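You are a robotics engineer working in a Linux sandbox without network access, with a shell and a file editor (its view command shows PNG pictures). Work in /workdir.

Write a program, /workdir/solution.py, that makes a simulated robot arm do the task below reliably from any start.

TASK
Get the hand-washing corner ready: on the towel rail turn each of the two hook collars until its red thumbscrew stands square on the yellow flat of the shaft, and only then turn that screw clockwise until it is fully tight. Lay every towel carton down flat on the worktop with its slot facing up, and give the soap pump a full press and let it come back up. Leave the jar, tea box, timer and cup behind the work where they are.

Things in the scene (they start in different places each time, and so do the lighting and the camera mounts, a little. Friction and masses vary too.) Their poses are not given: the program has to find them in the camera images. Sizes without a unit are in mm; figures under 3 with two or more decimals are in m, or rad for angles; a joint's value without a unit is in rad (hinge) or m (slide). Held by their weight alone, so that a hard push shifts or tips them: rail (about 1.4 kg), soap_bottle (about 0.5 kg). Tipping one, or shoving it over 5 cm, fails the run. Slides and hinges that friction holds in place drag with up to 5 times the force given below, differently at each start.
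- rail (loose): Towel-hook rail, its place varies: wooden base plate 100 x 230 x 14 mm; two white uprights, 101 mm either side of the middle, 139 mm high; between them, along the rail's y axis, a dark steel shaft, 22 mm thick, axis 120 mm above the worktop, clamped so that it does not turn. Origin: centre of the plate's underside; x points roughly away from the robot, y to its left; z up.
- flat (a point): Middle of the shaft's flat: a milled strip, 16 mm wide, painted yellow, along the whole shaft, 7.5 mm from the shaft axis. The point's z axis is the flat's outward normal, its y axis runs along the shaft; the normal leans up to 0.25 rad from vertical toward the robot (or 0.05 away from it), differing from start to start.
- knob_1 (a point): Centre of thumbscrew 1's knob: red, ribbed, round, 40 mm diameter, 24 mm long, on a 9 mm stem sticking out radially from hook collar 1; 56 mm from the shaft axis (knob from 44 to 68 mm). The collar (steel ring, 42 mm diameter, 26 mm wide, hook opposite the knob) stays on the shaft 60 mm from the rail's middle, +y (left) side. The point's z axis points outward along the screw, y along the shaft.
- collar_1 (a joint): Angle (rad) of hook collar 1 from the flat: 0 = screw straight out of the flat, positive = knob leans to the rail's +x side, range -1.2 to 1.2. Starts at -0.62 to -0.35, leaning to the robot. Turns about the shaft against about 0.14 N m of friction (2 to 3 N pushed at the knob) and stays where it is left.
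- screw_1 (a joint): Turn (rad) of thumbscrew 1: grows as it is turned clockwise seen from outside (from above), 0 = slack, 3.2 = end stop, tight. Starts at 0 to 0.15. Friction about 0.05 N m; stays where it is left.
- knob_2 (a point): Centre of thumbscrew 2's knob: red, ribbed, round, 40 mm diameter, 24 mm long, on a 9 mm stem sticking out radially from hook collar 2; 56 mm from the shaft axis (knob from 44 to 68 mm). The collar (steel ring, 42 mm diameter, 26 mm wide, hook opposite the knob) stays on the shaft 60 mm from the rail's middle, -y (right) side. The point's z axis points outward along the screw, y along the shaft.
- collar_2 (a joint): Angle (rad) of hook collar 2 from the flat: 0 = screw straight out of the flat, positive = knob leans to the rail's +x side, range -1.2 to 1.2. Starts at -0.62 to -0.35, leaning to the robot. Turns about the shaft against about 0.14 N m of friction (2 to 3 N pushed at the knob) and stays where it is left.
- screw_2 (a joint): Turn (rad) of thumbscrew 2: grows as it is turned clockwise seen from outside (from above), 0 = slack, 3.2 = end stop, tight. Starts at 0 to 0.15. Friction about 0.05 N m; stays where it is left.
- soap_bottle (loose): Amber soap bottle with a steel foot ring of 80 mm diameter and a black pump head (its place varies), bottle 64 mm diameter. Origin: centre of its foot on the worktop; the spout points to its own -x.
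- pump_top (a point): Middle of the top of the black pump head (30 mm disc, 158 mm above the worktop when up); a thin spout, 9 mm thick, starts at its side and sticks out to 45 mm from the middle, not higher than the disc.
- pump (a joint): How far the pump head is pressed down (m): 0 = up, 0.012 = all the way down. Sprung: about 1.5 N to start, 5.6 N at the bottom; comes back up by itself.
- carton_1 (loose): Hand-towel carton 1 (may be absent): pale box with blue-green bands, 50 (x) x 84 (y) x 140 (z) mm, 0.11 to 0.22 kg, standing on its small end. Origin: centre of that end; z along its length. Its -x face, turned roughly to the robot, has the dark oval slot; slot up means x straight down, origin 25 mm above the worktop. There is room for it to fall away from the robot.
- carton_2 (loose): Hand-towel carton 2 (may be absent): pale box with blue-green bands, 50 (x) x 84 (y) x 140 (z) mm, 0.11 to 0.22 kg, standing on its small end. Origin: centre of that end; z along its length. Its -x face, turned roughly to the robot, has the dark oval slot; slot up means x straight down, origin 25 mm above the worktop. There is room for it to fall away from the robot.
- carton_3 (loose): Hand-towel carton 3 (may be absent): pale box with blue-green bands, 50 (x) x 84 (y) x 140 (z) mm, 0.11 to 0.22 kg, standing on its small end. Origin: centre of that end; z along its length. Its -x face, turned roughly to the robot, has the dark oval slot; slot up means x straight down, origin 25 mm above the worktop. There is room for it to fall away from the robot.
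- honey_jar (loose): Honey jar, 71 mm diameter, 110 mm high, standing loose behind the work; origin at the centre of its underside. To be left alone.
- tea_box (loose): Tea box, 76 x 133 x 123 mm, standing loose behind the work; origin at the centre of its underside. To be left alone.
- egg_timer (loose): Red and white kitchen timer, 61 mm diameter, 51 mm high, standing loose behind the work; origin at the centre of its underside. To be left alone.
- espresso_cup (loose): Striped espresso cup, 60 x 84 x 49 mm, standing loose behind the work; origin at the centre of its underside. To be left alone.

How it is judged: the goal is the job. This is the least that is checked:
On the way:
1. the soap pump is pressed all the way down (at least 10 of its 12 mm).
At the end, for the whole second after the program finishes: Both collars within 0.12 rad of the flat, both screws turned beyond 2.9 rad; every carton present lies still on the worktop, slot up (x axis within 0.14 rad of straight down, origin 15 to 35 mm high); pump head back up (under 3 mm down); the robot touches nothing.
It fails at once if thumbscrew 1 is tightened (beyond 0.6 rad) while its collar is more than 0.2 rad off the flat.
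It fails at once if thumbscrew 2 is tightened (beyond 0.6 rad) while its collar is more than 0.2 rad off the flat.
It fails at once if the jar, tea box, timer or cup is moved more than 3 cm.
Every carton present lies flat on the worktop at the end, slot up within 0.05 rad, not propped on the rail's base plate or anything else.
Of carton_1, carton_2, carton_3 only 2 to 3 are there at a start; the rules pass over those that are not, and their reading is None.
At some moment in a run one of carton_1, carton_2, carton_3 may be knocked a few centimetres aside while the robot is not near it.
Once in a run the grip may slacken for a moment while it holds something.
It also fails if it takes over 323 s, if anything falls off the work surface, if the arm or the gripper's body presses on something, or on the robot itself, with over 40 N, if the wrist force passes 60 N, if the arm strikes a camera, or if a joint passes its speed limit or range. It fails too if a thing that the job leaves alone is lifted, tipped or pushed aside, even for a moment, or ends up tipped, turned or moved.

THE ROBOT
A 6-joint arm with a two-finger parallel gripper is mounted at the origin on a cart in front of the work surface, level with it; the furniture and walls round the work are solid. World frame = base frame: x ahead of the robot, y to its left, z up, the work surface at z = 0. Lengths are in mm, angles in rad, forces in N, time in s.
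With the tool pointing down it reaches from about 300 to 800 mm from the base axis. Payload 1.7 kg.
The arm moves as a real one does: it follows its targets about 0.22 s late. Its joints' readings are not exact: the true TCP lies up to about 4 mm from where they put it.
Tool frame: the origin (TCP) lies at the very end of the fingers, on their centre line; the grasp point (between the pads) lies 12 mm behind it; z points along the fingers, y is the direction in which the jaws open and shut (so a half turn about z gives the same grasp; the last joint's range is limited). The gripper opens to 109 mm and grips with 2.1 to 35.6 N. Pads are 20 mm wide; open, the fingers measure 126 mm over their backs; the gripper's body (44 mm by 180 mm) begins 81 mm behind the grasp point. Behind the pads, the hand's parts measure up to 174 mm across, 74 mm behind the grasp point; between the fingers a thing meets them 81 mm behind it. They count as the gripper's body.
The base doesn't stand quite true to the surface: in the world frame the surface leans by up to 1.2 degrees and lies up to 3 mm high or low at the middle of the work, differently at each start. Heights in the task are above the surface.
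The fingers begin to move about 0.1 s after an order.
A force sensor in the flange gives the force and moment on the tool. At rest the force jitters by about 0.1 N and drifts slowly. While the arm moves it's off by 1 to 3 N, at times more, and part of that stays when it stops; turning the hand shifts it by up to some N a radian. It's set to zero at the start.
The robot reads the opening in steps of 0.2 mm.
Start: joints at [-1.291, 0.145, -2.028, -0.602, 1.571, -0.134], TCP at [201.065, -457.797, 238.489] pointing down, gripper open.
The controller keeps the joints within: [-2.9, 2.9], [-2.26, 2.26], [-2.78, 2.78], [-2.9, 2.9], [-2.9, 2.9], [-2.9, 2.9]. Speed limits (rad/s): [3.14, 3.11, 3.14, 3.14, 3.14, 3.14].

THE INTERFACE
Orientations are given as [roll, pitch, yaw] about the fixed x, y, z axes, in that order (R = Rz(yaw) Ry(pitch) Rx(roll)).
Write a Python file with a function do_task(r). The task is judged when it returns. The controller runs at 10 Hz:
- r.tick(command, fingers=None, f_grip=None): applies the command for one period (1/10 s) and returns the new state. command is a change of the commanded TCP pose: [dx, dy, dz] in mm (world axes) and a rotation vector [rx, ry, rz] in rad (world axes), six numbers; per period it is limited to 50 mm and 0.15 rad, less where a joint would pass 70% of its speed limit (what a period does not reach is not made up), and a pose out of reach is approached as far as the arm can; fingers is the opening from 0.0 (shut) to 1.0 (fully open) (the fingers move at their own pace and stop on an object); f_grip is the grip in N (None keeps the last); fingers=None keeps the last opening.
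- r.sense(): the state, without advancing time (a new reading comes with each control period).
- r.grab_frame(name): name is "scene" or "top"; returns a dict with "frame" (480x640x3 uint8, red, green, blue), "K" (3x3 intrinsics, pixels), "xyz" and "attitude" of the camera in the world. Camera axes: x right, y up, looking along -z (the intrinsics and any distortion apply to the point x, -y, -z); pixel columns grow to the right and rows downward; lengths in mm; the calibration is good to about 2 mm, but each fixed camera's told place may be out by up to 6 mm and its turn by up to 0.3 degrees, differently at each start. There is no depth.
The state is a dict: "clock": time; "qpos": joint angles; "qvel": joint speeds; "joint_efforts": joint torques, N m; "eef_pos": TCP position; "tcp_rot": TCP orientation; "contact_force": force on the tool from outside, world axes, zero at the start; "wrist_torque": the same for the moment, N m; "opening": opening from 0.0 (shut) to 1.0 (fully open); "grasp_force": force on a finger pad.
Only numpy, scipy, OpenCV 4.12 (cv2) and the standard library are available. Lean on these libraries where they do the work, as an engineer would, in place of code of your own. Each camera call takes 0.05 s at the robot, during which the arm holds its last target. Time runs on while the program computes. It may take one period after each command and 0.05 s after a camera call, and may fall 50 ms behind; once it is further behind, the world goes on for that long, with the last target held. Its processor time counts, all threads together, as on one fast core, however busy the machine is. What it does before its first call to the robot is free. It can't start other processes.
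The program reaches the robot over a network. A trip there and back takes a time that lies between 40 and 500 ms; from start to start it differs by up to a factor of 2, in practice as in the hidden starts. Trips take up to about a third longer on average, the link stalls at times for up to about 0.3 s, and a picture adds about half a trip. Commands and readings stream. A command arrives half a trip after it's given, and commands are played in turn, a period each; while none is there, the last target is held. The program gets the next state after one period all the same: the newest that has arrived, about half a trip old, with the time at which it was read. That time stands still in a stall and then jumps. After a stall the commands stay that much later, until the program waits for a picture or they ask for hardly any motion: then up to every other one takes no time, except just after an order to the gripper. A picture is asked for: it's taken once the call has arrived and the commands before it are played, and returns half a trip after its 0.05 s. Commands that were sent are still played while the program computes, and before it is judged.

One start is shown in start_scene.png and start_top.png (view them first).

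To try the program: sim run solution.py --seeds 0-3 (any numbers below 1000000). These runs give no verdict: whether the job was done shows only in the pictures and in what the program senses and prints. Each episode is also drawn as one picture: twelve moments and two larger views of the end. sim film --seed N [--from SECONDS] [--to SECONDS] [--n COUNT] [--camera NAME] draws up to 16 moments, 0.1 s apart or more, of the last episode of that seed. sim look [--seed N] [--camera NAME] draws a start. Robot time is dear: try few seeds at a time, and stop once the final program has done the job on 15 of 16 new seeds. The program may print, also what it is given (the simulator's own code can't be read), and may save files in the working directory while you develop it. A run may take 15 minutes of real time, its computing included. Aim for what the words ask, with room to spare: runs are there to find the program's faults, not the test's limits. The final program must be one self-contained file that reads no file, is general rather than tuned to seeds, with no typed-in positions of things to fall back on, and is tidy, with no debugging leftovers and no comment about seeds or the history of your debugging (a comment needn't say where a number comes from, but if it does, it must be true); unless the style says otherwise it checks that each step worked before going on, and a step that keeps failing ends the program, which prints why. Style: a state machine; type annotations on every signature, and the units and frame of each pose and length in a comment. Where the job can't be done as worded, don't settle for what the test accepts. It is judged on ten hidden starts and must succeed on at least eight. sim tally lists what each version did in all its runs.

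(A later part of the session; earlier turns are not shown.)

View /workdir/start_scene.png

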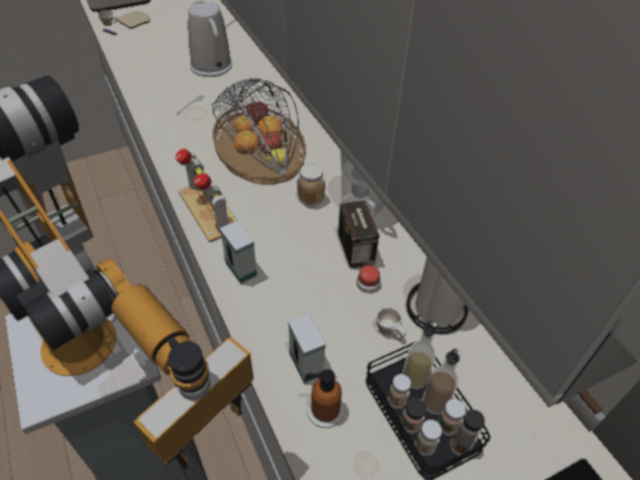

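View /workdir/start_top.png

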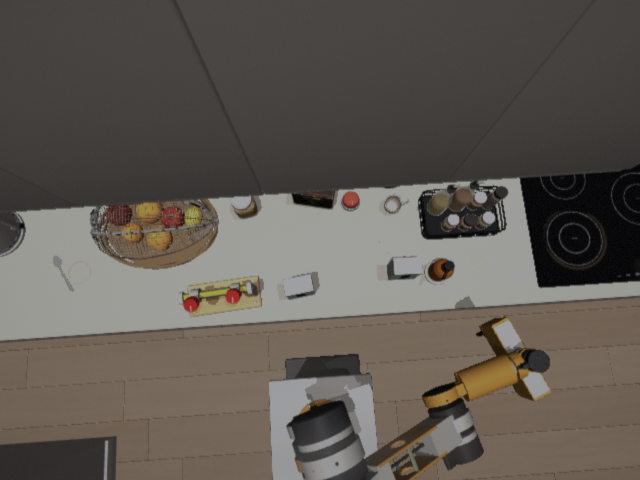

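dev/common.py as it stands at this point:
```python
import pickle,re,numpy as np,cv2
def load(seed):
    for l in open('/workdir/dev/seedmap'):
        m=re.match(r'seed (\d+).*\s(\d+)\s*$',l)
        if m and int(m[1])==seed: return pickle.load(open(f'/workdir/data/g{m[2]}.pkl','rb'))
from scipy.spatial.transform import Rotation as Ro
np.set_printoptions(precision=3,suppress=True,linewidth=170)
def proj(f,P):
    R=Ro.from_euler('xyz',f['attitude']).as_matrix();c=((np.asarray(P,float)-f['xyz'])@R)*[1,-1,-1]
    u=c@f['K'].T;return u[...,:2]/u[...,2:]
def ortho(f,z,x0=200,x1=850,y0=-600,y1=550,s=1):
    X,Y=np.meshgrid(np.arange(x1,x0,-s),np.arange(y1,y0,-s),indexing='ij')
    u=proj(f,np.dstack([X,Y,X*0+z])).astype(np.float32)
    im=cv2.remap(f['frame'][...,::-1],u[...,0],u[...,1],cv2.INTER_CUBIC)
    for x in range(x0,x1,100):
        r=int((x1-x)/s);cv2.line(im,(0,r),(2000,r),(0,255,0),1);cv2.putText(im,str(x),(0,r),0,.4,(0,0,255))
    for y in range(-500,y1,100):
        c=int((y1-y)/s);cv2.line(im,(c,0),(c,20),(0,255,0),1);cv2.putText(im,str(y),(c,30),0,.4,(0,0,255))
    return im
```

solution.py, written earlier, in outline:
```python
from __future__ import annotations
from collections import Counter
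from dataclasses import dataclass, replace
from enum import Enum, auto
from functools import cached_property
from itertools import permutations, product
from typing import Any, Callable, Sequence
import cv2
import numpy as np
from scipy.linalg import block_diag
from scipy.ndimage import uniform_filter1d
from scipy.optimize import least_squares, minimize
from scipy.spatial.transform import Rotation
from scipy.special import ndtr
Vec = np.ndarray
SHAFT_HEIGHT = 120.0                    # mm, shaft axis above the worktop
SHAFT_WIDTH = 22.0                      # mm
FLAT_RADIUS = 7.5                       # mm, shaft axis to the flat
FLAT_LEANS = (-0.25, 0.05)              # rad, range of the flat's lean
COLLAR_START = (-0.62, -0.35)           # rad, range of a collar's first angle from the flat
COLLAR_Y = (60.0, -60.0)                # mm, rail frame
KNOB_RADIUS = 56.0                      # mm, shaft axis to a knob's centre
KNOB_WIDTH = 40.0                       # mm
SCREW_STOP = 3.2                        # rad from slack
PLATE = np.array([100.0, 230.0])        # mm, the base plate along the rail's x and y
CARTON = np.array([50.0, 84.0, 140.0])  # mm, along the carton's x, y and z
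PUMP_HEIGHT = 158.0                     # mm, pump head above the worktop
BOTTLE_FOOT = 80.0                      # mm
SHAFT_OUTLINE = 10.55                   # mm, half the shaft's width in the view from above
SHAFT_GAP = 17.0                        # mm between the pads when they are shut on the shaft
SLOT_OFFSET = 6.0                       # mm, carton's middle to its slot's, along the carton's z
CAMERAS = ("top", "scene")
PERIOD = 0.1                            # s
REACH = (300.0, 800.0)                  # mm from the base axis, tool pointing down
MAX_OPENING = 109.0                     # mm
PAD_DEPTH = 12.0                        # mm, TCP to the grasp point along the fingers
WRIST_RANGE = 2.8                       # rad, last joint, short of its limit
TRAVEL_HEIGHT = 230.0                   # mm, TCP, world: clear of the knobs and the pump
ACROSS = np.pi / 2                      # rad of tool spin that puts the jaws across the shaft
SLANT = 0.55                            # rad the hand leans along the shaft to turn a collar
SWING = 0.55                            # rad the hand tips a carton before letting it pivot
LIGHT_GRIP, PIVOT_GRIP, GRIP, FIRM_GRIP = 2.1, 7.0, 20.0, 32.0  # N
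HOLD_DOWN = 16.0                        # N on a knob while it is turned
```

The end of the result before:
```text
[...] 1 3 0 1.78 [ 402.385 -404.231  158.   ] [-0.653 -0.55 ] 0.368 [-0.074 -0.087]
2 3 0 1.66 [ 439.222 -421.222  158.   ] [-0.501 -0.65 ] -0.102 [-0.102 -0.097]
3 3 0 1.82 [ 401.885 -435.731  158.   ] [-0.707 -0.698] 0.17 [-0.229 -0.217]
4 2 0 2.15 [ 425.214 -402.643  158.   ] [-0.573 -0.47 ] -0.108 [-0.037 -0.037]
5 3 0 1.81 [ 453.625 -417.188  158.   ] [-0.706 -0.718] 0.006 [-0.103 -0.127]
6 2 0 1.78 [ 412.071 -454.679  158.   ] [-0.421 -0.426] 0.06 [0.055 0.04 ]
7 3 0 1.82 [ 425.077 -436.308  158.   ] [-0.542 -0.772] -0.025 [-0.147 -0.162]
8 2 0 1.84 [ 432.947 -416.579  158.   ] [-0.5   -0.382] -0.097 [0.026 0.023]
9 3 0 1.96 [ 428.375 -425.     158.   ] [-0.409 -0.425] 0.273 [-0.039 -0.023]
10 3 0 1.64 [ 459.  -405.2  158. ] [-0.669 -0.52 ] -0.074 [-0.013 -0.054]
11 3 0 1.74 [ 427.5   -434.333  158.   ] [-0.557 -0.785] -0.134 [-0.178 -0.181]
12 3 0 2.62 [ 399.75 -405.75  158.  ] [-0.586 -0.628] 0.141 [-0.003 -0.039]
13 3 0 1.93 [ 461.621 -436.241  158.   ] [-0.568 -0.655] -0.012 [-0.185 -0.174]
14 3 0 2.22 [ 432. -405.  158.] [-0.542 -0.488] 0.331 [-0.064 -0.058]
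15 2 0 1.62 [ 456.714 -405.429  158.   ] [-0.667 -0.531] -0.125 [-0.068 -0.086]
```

```bash
cd /workdir; time sim run dev/full.py --seeds 100-103
```

```text
seed 100: ran (155.92 s, 2.49 s of it while the program computed)
  peaks (forces smoothed over 0.04 s; joint_speed as a share of its limit): {'wrist_N': 29.25, 'joint_speed': 0.52}
  printed:
    0 survey F 0.0 q3 0 rail [457.38 298.56 120.  ] -0.124 off [-0.33 -0.3 ] flat -0.100 felt [0. 0. 0.] [0.07, 0.07]0.0386[([446.0, -122.0, 0.0], np.float64(0.12), 0.58, False), ([470.0, -289.0, 1.0], np.float64(0.13), 0.57, False)]
    9 lay_carton F 14.0 q3 -2.15 
    18 lay_carton F 18.0 q3 -2.48 
    22 check_cartons F 4.0 q3 -2.15 [([537.0, -270.0, -1.0], np.float64(0.02), 0.56, True), ([483.0, -127.0, -1.0], np.float64(-0.01), 0.52, True)]
    57 feel_rail F 17.0 q3 -2.33 rail [456.04 293.28 120.  ] -0.126 off [-0.44 -0.41] flat 0.028 felt [-0.92  5.95 -1.64] [0.07, 0.07]
    73 press_pump F 19.0 q3 -2.03 
    100 turn_collars F 28.0 q3 -2.27 
    104 check_rail F 6.0 q3 -2.32 rail [455.85 293.6  120.  ] -0.125 off [0.01 0.03] flat 0.028 felt [-0.92  5.95 -1.64] [0.07, 0.07]
    124 tighten_screw F 23.0 q3 -2.35 [(0.05, True), (0.25, False)]
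    129 check_rail F 5.0 q3 -2.35 rail [455.27 294.87 120.  ] -0.153 off [-0.01  0.03] flat 0.028 felt [-0.92  5.95 -1.64] [3.33, 0.07]
    148 tighten_screw F 25.0 q3 -2.32 [(0.05, True), (0.11, True)]
    152 check_rail F 5.0 q3 -2.32 rail [456.12 295.49 120.  ] -0.166 off [-0.01  0.  ] flat 0.028 felt [-0.92  5.95 -1.64] [3.31, 3.29]
    152 final_check F 0.0 q3 0 [([537.0, -270.0, 0.0], np.float64(0.01), 0.56, True), ([483.0, -127.0, -1.0], np.float64(-0.01), 0.52, True)]
    Done: 2 cartons lie slot up; pump pressed and released; collars [-0.01  0.  ] rad from the flat (lean 0.028); screws at [3.31, 3.29] rad, end stops felt: [True, True].
    id 280034
seed 101: ran (166.42 s, 3.39 s of it while the program computed)
  peaks (forces smoothed over 0.04 s; joint_speed as a share of its limit): {'wrist_N': 26.64, 'joint_speed': 0.48}
  printed:
    0 survey F 0.0 q3 0 rail [452.33 290.74 120.  ] 0.176 off [-0.46 -0.46] flat -0.100 felt [0. 0. 0.] [0.07, 0.07]-0.141[([418.0, 48.0, 2.0], np.float64(-0.06), 0.64, False), ([435.0, -114.0, 0.0], np.float64(-0.01), 0.61, False), ([436.0, -287.0, 1.0], np.float64(0.1), 0.6, False)]
    10 lay_carton F 15.0 q3 -2.26 
    18 lay_carton F 20.0 q3 -2.53 
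    26 lay_carton F 20.0 q3 -2.63 
    30 check_cartons F 6.0 q3 -2.31 [([461.0, -274.0, 4.0], np.float64(-0.0), 0.58, True), ([396.0, 29.0, -1.0], np.float64(0.05), 0.57, True), ([459.0, -112.0, 4.0], np.float64(-0.02), 0.56, True)]
    65 feel_rail F 18.0 q3 -2.33 rail [447.97 290.11 120.  ] 0.173 off [-0.43 -0.44] flat -0.128 felt [ 4.39  0.67 -8.82] [0.07, 0.07]
    82 press_pump F 20.0 q3 -2.03 
    109 turn_collars F 29.0 q3 -2.4 
    113 check_rail F 7.0 q3 -2.32 rail [448.72 290.6  120.  ] 0.181 off [-0.    0.01] flat -0.128 felt [ 4.39  0.67 -8.82] [0.07, 0.07]
    135 tighten_screw F 20.0 q3 -2.35 [(0.27, True), (0.25, False)]
    139 check_rail F 4.0 q3 -2.34 rail [448.63 291.26 120.  ] 0.164 off [-0.02  0.01] flat -0.128 felt [ 4.39  0.67 -8.82] [3.3, 0.07]
    159 tighten_screw F 21.0 q3 -2.35 [(0.27, True), (0.15, True)]
    163 check_rail F 4.0 q3 -2.34 rail [450.23 291.89 120.  ] 0.147 off [-0.02 -0.01] flat -0.128 felt [ 4.39  0.67 -8.82] [3.25, 3.12]
    163 final_check F 0.0 q3 0 [([461.0, -274.0, 4.0], np.float64(-0.0), 0.58, True), ([397.0, 28.0, 1.0], np.float64(0.05), 0.57, True), ([459.0, -112.0, 5.0], np.float64(-0.02), 0.56, True)]
    Done: 3 cartons lie slot up; pump pressed and released; collars [-0.02 -0.01] rad from the flat (lean -0.128); screws at [3.25, 3.12] rad, end stops felt: [True, True].
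    id 248747
seed 102: ran (167.07 s, 4.47 s of it while the program computed)
  peaks (forces smoothed over 0.04 s; joint_speed as a share of its limit): {'wrist_N': 31.11, 'joint_speed': 0.48}
  printed:
    0 survey F 0.0 q3 0 rail [446.63 314.19 120.  ] 0.158 off [-0.23 -0.41] flat -0.100 felt [0. 0. 0.] [0.07, 0.07]0.0384[([431.0, 44.0, -1.0], np.float64(-0.09), 0.58, False), ([428.0, -287.0, -8.0], np.float64(0.12), 0.57, False), ([456.0, -123.0, -6.0], np.float64(0.07), 0.57, False)]
    10 lay_carton F 5.0 q3 -2.28 
    LAY_CARTON failed, trying again: the carton is no longer where it was seen.
    17 check_cartons F 2.0 q3 -2.29 [([431.0, 44.0, -1.0], np.float64(-0.09), 0.58, False), ([581.0, -98.0, -8.0], np.float64(-0.08), 0.56, True), ([453.0, -282.0, -12.0], np.float64(0.01), 0.55, True)]
    27 lay_carton F 16.0 q3 -2.59 
    31 check_cartons F 2.0 q3 -2.3 [([581.0, -99.0, -7.0], np.float64(-0.08), 0.56, True), ([463.0, 50.0, -6.0], np.float64(-0.0), 0.56, True), ([454.0, -282.0, -12.0], np.float64(0.01), 0.55, True)]
    67 feel_rail F 40.0 q3 -2.34 rail [446.61 315.03 120.  ] 0.147 off [-0.35 -0.52] flat 0.040 felt [-0.39 -7.93  0.18] [0.07, 0.07]
    85 press_pump F 17.0 q3 -2.03 
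    111 turn_collars F 31.0 q3 -2.31 
    115 check_rail F 3.0 q3 -2.32 rail [446.04 315.24 120.  ] 0.150 off [0.   0.01] flat 0.040 felt [-0.39 -7.93  0.18] [0.07, 0.07]
    134 tighten_screw F 19.0 q3 -2.35 [(0.15, True), (0.25, False)]
    139 check_rail F 2.0 q3 -2.35 rail [445.53 315.39 120.  ] 0.130 off [-0.01  0.01] flat 0.040 felt [-0.39 -7.93  0.18] [3.15, 0.07]
    160 tighten_screw F 21.0 q3 -2.32 [(0.15, True), (0.15, True)]
    164 check_rail F 3.0 q3 -2.32 rail [447.18 315.46 120.  ] 0.119 off [-0.   -0.01] flat 0.040 felt [-0.39 -7.93  0.18] [3.19, 3.32]
    164 final_check F 0.0 q3 0 [([581.0, -98.0, -8.0], np.float64(-0.09), 0.56, True), ([463.0, 50.0, -5.0], np.float64(0.0), 0.56, True), ([453.0, -282.0, -12.0], np.float64(0.01), 0.55, True)]
    Done: 3 cartons lie slot up; pump pressed and released; collars [-0.   -0.01] rad from the flat (lean 0.040); screws at [3.19, 3.32] rad, end stops felt: [True, True].
    id 301030
seed 103: ran (41.53 s, 4.51 s of it while the program computed)
  peaks (forces smoothed over 0.04 s; joint_speed as a share of its limit): {'wrist_N': 6.7, 'joint_speed': 0.3}
  printed:
    0 survey F 0.0 q3 0 rail [427.82 293.35 120.  ] 0.324 off [-0.5  -0.46] flat -0.100 felt [0. 0. 0.] [0.07, 0.07]0.0118[([422.0, -101.0, -4.0], np.float64(-0.12), 0.63, False), ([421.0, -262.0, -9.0], np.float64(-0.1), 0.6, False), ([466.0, 45.0, -4.0], np.float64(-0.12), 0.56, False)]
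    LAY_CARTON failed, trying again: the fingers stopped 46 mm apart on a thing 84 mm wide.
    10 check_cartons F 3.0 q3 -2.15 [([422.0, -101.0, -4.0], np.float64(-0.14), 0.64, False), ([466.0, 45.0, -4.0], np.float64(-0.12), 0.56, False), ([513.0, -255.0, -11.0], np.float64(0.43), 0.55, True)]
    LAY_CARTON failed, trying again: the fingers stopped 71 mm apart on a thing 84 mm wide.
    21 check_cartons F 3.0 q3 -2.38 [([422.0, -117.0, -6.0], np.float64(0.1), 0.63, False), ([466.0, 46.0, -3.0], np.float64(-0.14), 0.57, False), ([528.0, -298.0, -11.0], np.float64(0.43), 0.54, True)]
    LAY_CARTON failed, trying again: the fingers stopped 71 mm apart on a thing 84 mm wide.
    32 check_cartons F 3.0 q3 -2.32 [([427.0, -132.0, -7.0], np.float64(0.31), 0.64, False), ([467.0, 46.0, -2.0], np.float64(-0.12), 0.6, False), ([528.0, -298.0, -11.0], np.float64(0.43), 0.54, True)]
    Stopped: LAY_CARTON keeps failing: the fingers stopped 70 mm apart on a thing 84 mm wide.
    id 268840
seed 100 drawn, picture: /workdir/pics/film_29_100.png
seed 101 drawn, picture: /workdir/pics/film_29_101.png
seed 102 drawn, picture: /workdir/pics/film_29_102.png
seed 103 drawn, picture: /workdir/pics/film_29_103.png
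4 run

real	5m2.816s
user	0m0.048s
sys	0m0.016s
```

```bash
cd /workdir; sim tally | tail -2; cd dev; python3 - <<'E'
import sys;sys.path.insert(0,'..')
from common import *
from solution import *
T,S=pickle.load(open('/workdir/data/r301030.pkl','rb'))
i=np.linalg.norm(T[:,7:10],axis=1).argmax()
for r in T[i-8:i+6]:print(round(r[0],1),r[1:7].round(1),r[7:10].round(1),r[13:15].round(1))
I=[]
for i in (0,4,6,11,13,15):
    d=load(i);s=d['s'];R=Rotation.from_euler('xyz',s['tcp_rot']);row=[]
    for n in ('top','scene'):
        u=proj(d[n],s['eef_pos']+[0,0,130]).astype(int);h=48 if n=='top' else 80
        im=cv2.copyMakeBorder(d[n]['frame'][...,::-1],100,100,100,100,0)[u[1]+100-h:u[1]+100+h,u[0]+100-h:u[0]+100+h];k=440/(2*h)
        im=cv2.resize(im,(440,440),interpolation=cv2.INTER_CUBIC)
        for p in product((-22,22),(-90,90),(-93,-163)):
            q=(proj(d[n],s['eef_pos']+R.apply(p))-u+h+.5)*k;cv2.circle(im,tuple(q.astype(int)),2,(0,255,0) if p[2]<-100 else (255,0,0),-1)
        row.append(im)
    I.append(np.hstack(row))
cv2.imwrite('../pics/a.png',np.vstack([np.hstack(I[i:i+2]) for i in (0,2,4)]))
E
```

View /workdir/pics/a.png

View /workdir/pics/film_29_103.png

View /workdir/pics/film_29_102.png

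```text
version 10, dev/full.py: 4 runs, on seeds 100-103; peak wrist force 31 N, highest fall 0 mm, largest shift of a thing to be left alone 0 mm
The program as it stands hasn't run.
51.0 [446.6 314.1 106.  446.6 314.2 106. ] [ 0.7 -0.4 -0. ] [21.  0.]
51.1 [446.3 314.1 105.8 446.6 314.2 106. ] [-3.  -1.5  4.5] [19.4  2.1]
51.2 [446.3 314.1 105.8 446.6 314.2 106. ] [-3.  -1.2  4.2] [19.4  2.1]
51.3 [446.3 314.1 105.8 446.6 314.2 106. ] [-3.3 -1.6  4. ] [19.4  2.1]
51.4 [446.3 314.1 105.8 446.6 314.2 106. ] [-3.1 -1.7  4. ] [19.4  2.1]
51.5 [446.3 314.1 105.8 446.6 314.2 106. ] [-3.1 -1.7  4. ] [19.4  2.1]
51.6 [446.3 314.1 105.8 446.6 314.2 106. ] [-3.  -1.9  4. ] [19.4  2.1]
51.7 [446.3 314.1 105.8 446.6 314.2 106. ] [-3.4 -1.4  4.1] [19.4  2.1]
51.8 [446.  314.2 105.7 446.6 314.2 106. ] [-28.6 -11.1  25.2] [16.8 14.9]
51.9 [446.1 314.2 105.6 446.6 314.2 106. ] [-0.7 -0.8 -0.8] [17.2  0.4]
52.0 [446.1 314.2 105.6 446.6 314.2 106. ] [-0.1 -0.4 -0.3] [23.9  0. ]
52.1 [446.2 314.2 105.6 446.6 314.2 106. ] [ 0.3 -0.3  0.1] [38.5  0. ]
52.2 [446.1 314.2 105.6 446.1 314.1 105.9] [ 0.6 -0.4  0.1] [39.7  0. ]
52.3 [446.2 314.2 105.6 445.6 314.  105.9] [ 0.2 -0.1 -0.2] [40.  0.]
```

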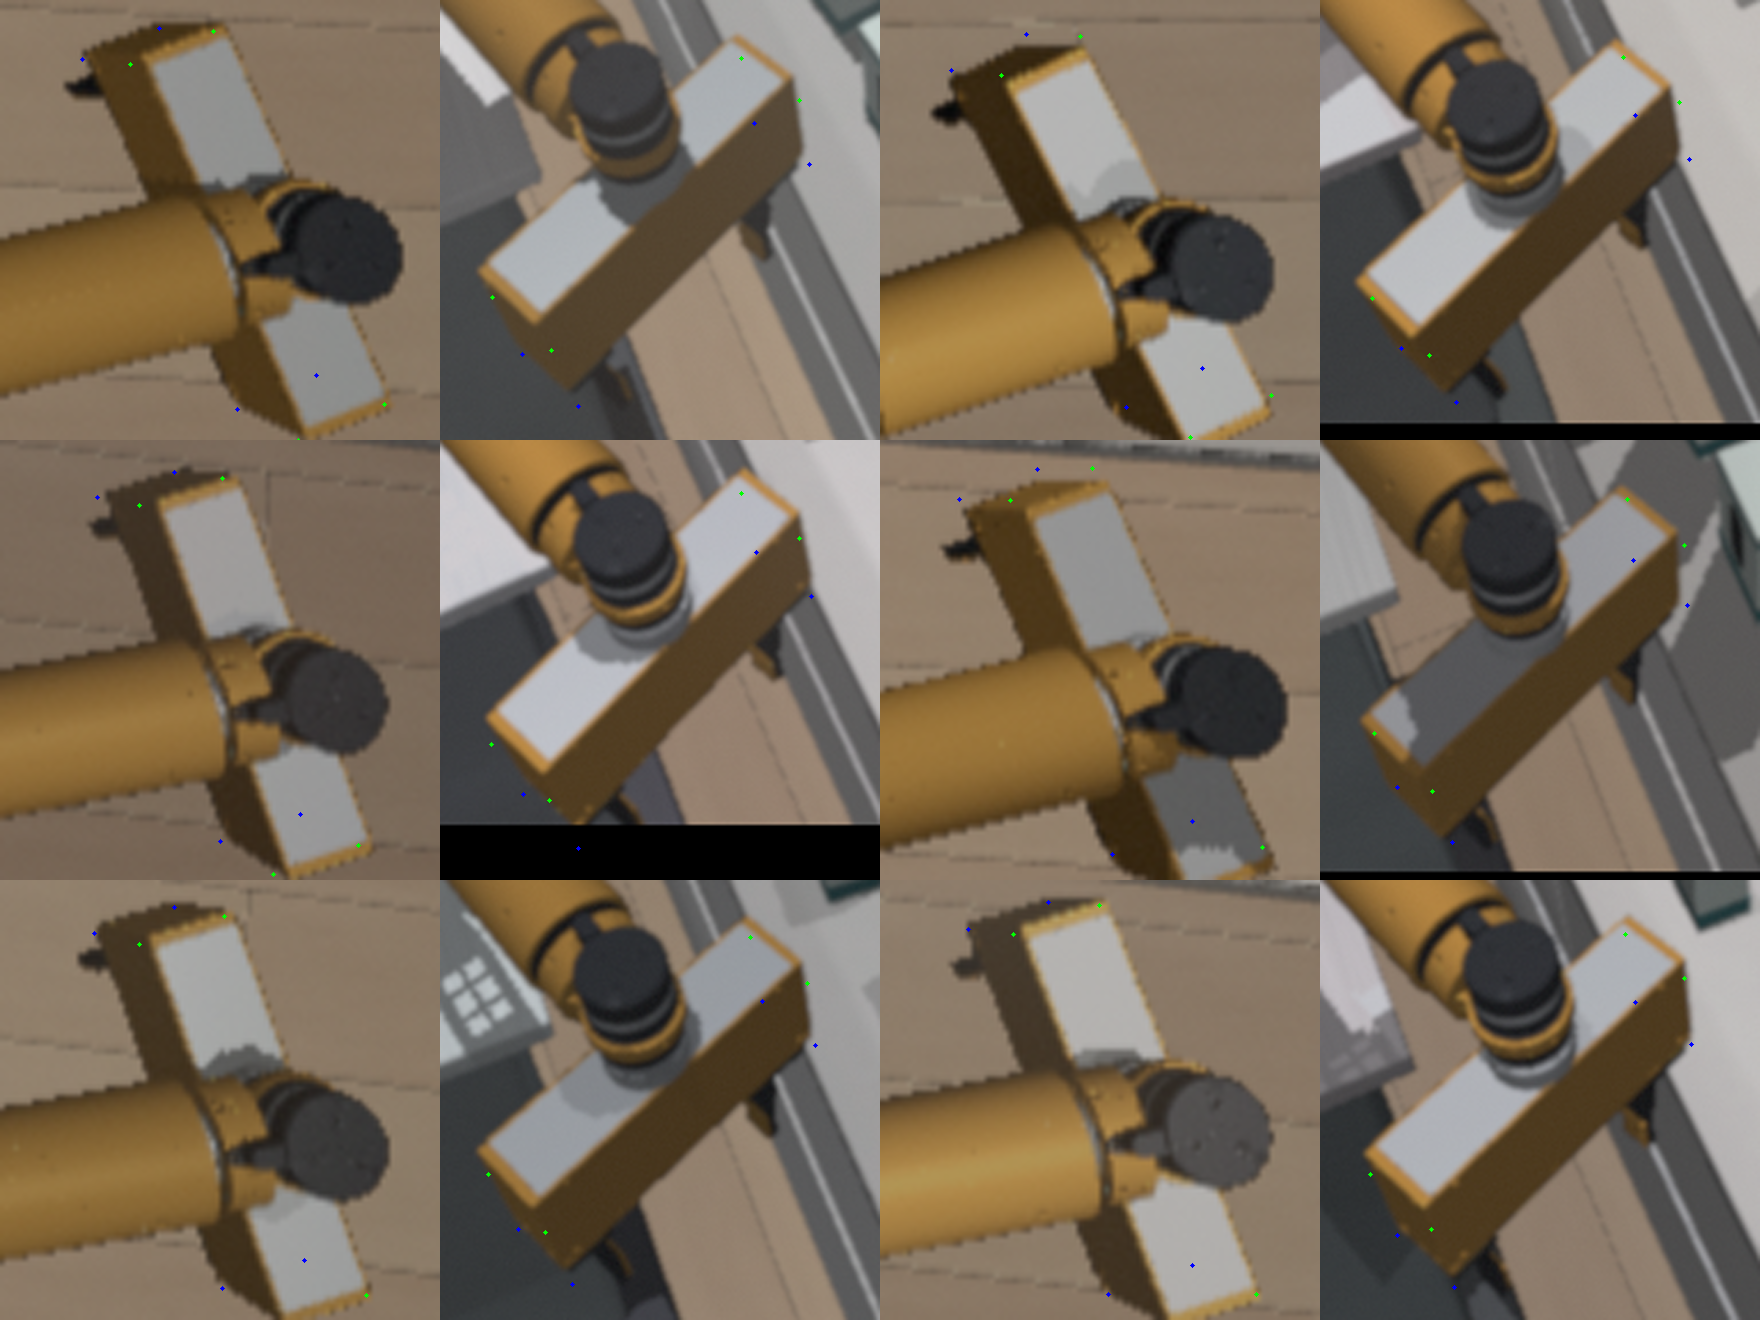

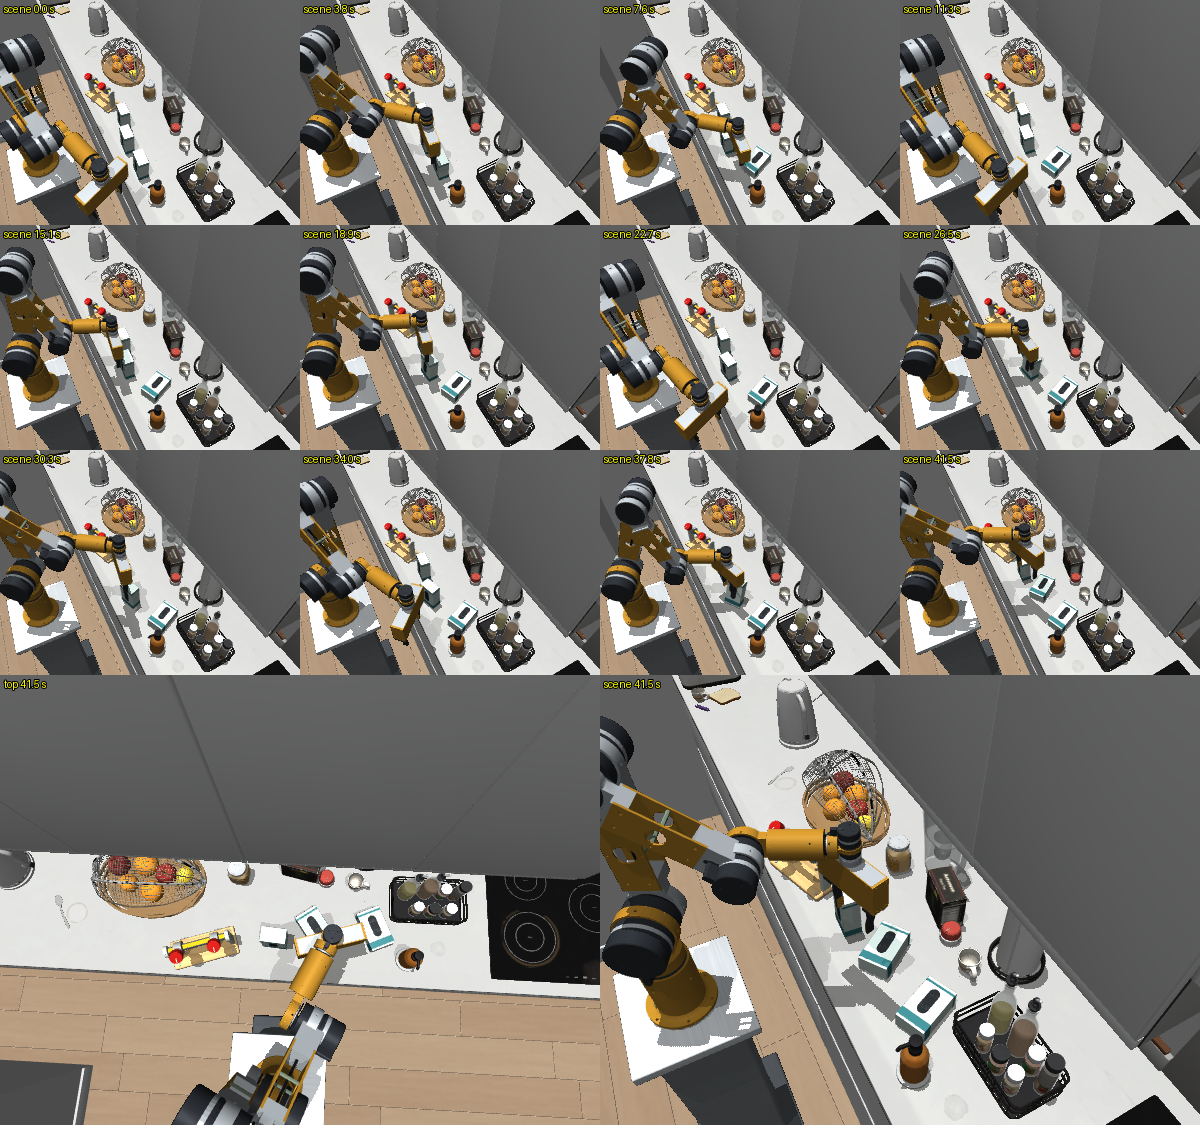

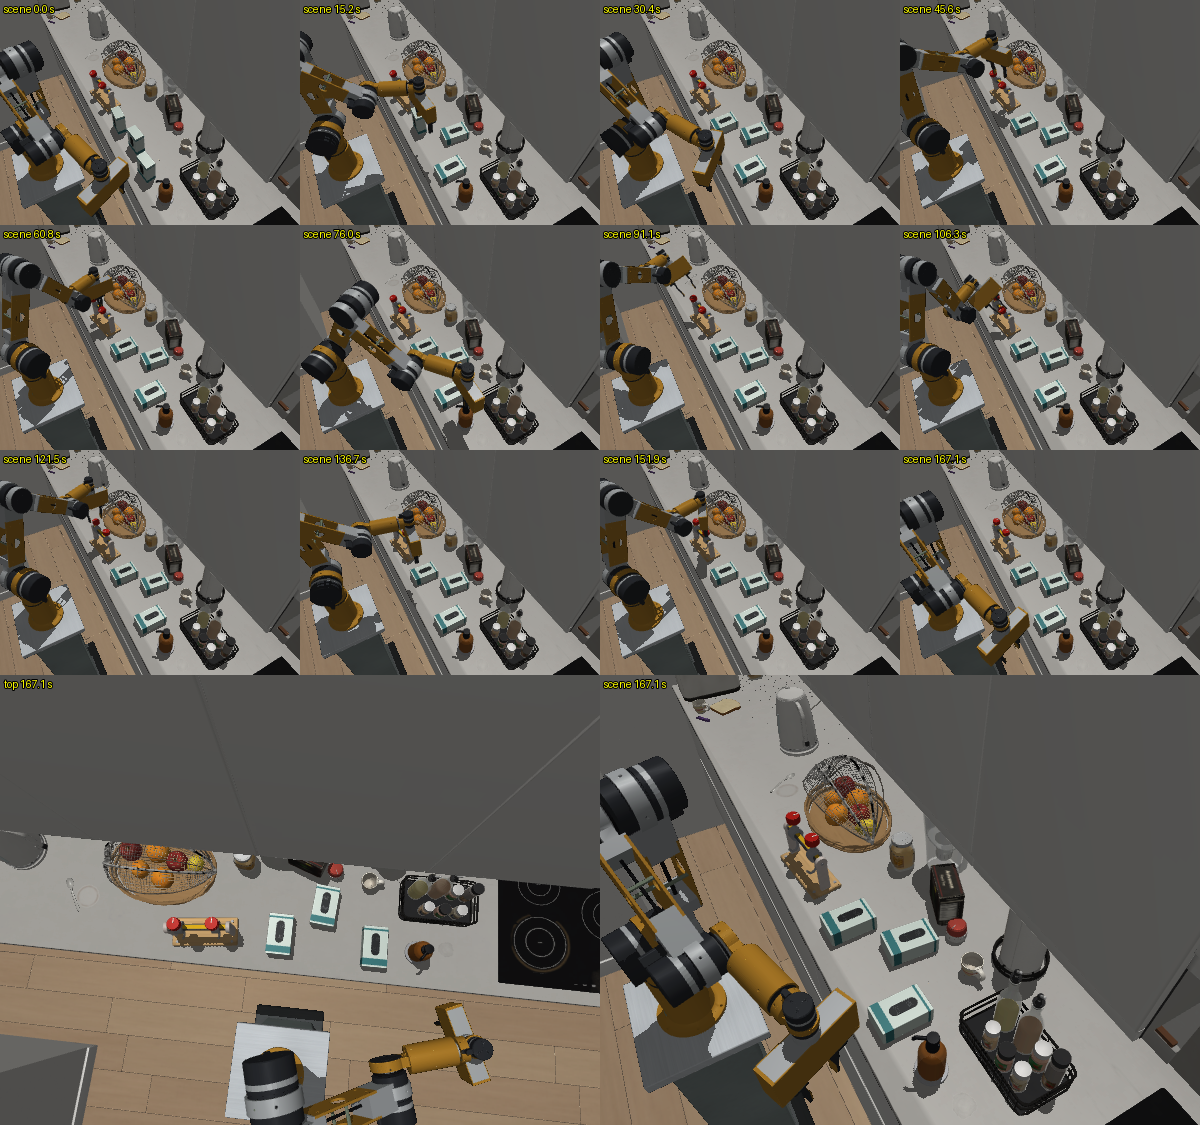

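```bash
cd /workdir; sim film --seed 102 --from 1 --to 12 --n 12; cd dev; cat > th.py <<'E'
import sys;sys.path.insert(0,'..')
from common import *
from solution import *
np.set_printoptions(precision=1)
s=load(0)['s'];R=Rotation.from_euler('xyz',s['tcp_rot']);P=s['eef_pos']
def score(view,shift,hw,hl,top,bot=None):
    half=np.array([hw,hl,(top-93)/2]);c=P+R.apply([0,0,-(top+93)/2])+shift;turn=R.as_matrix()
    sel=(EDGE_MIDDLES[:,2]<0)
    if bot: sel=(EDGE_MIDDLES*((view.origin-c)@turn)>half).any(1)
    pts=EDGE_MIDDLES[sel,None]+np.linspace(-.85,.85,12)[:,None]*EDGE_DIRECTIONS[sel,None]
    px=view.project(c+pts*half@turn.T);run=px[:,-1]-px[:,0];L=np.linalg.norm(run,axis=1);n=(run[:,::-1]*[1,-1]/L[:,None])[:,None]
    a,b=[cv2.remap(view.log_rgb,(px+k*n).astype(np.float32),None,1) for k in(-1,1)];ct=np.linalg.norm(a-b,axis=2)
    return np.average((ct/(ct+.3)).mean(1),weights=L)
def fit(view,*a):
    g=np.array(list(product(np.arange(-20,21,2.),np.arange(-20,21,2.),[0])));sc=[score(view,x,*a) for x in g]
    o=minimize(lambda p:-score(view,np.r_[p,0],*a),g[np.argmax(sc),:2],method='Nelder-Mead');return o.x,-o.fun
if __name__=='__main__':
  V=[[View(load(i)[n],np.zeros(3)) for n in CAMERAS] for i in range(16)]
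  for a in ((22,90,178,1),(22,90,184,1),(22,90,172,1),(21,90,178,1),(22,87,178,1),(22,90,178,0),(21,85,178,0)):
    o=[[fit(v,*a) for v in vv] for vv in V];X=np.array([[x[0] for x in r] for r in o])
    print(a,np.array([[x[1] for x in r] for r in o]).mean(0)*100,X.mean(0).ravel(),X.std(0).ravel(),X[:6,0].ravel())
E
OMP_NUM_THREADS=1 python3 th.py; ls -t ../pics | head -1
```

```text
picture: /workdir/pics/part_5_102.png
(22, 90, 178, 1) [57.6 64.2] [2.  3.2 1.1 5.6] [3.8 3.3 2.7 2.6] [ 5.8  2.4 -2.1  9.2  4.6  1.8  2.  -4.6 -4.3  5.8  0.   3.9]
(22, 90, 184, 1) [54.4 58.5] [1.6 4.  0.8 3.4] [3.2 3.1 2.9 2.7] [ 2.9  1.7 -2.   9.2  5.7  2.8  2.4 -2.5 -4.1  6.8 -0.   4.6]
(22, 90, 172, 1) [59.9 64.9] [2.6 1.7 0.4 7.6] [3.7 3.3 2.9 2.7] [ 5.1 -0.  -0.   8.1  6.5 -0.   4.5 -4.3 -4.   4.6  0.   1.9]
(21, 90, 178, 1) [59.3 65.1] [1.4 3.  1.2 5.4] [3.4 3.  2.7 2.7] [ 3.4  2.2 -2.1  8.4  4.6  1.6  1.2 -4.3 -4.6  6.1  0.   3.6]
(22, 87, 178, 1) [58.1 61.6] [ 3.7  4.  -0.4  4.8] [3.3 3.2 3.2 3.2] [ 6.8  2.6 -0.   9.5  6.9  2.9  5.4 -2.3 -3.3  6.6  2.2  4.5]
(22, 90, 178, 0) [62.6 67.4] [4.4 4.9 1.  4.9] [3.4 3.4 3.4 3.1] [ 6.3  3.8 -2.1  9.6  3.7  1.9  5.9 -1.7 -1.9  7.8  5.2  7.4]
(21, 85, 178, 0) [61.6 67.1] [2.2 3.7 1.2 4.8] [3.4 3.9 2.9 2.8] [ 3.6  2.3 -2.   9.9  4.5  1.8  1.2 -4.1 -3.8  6.9  0.   3.7]
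part_5_102.png
```

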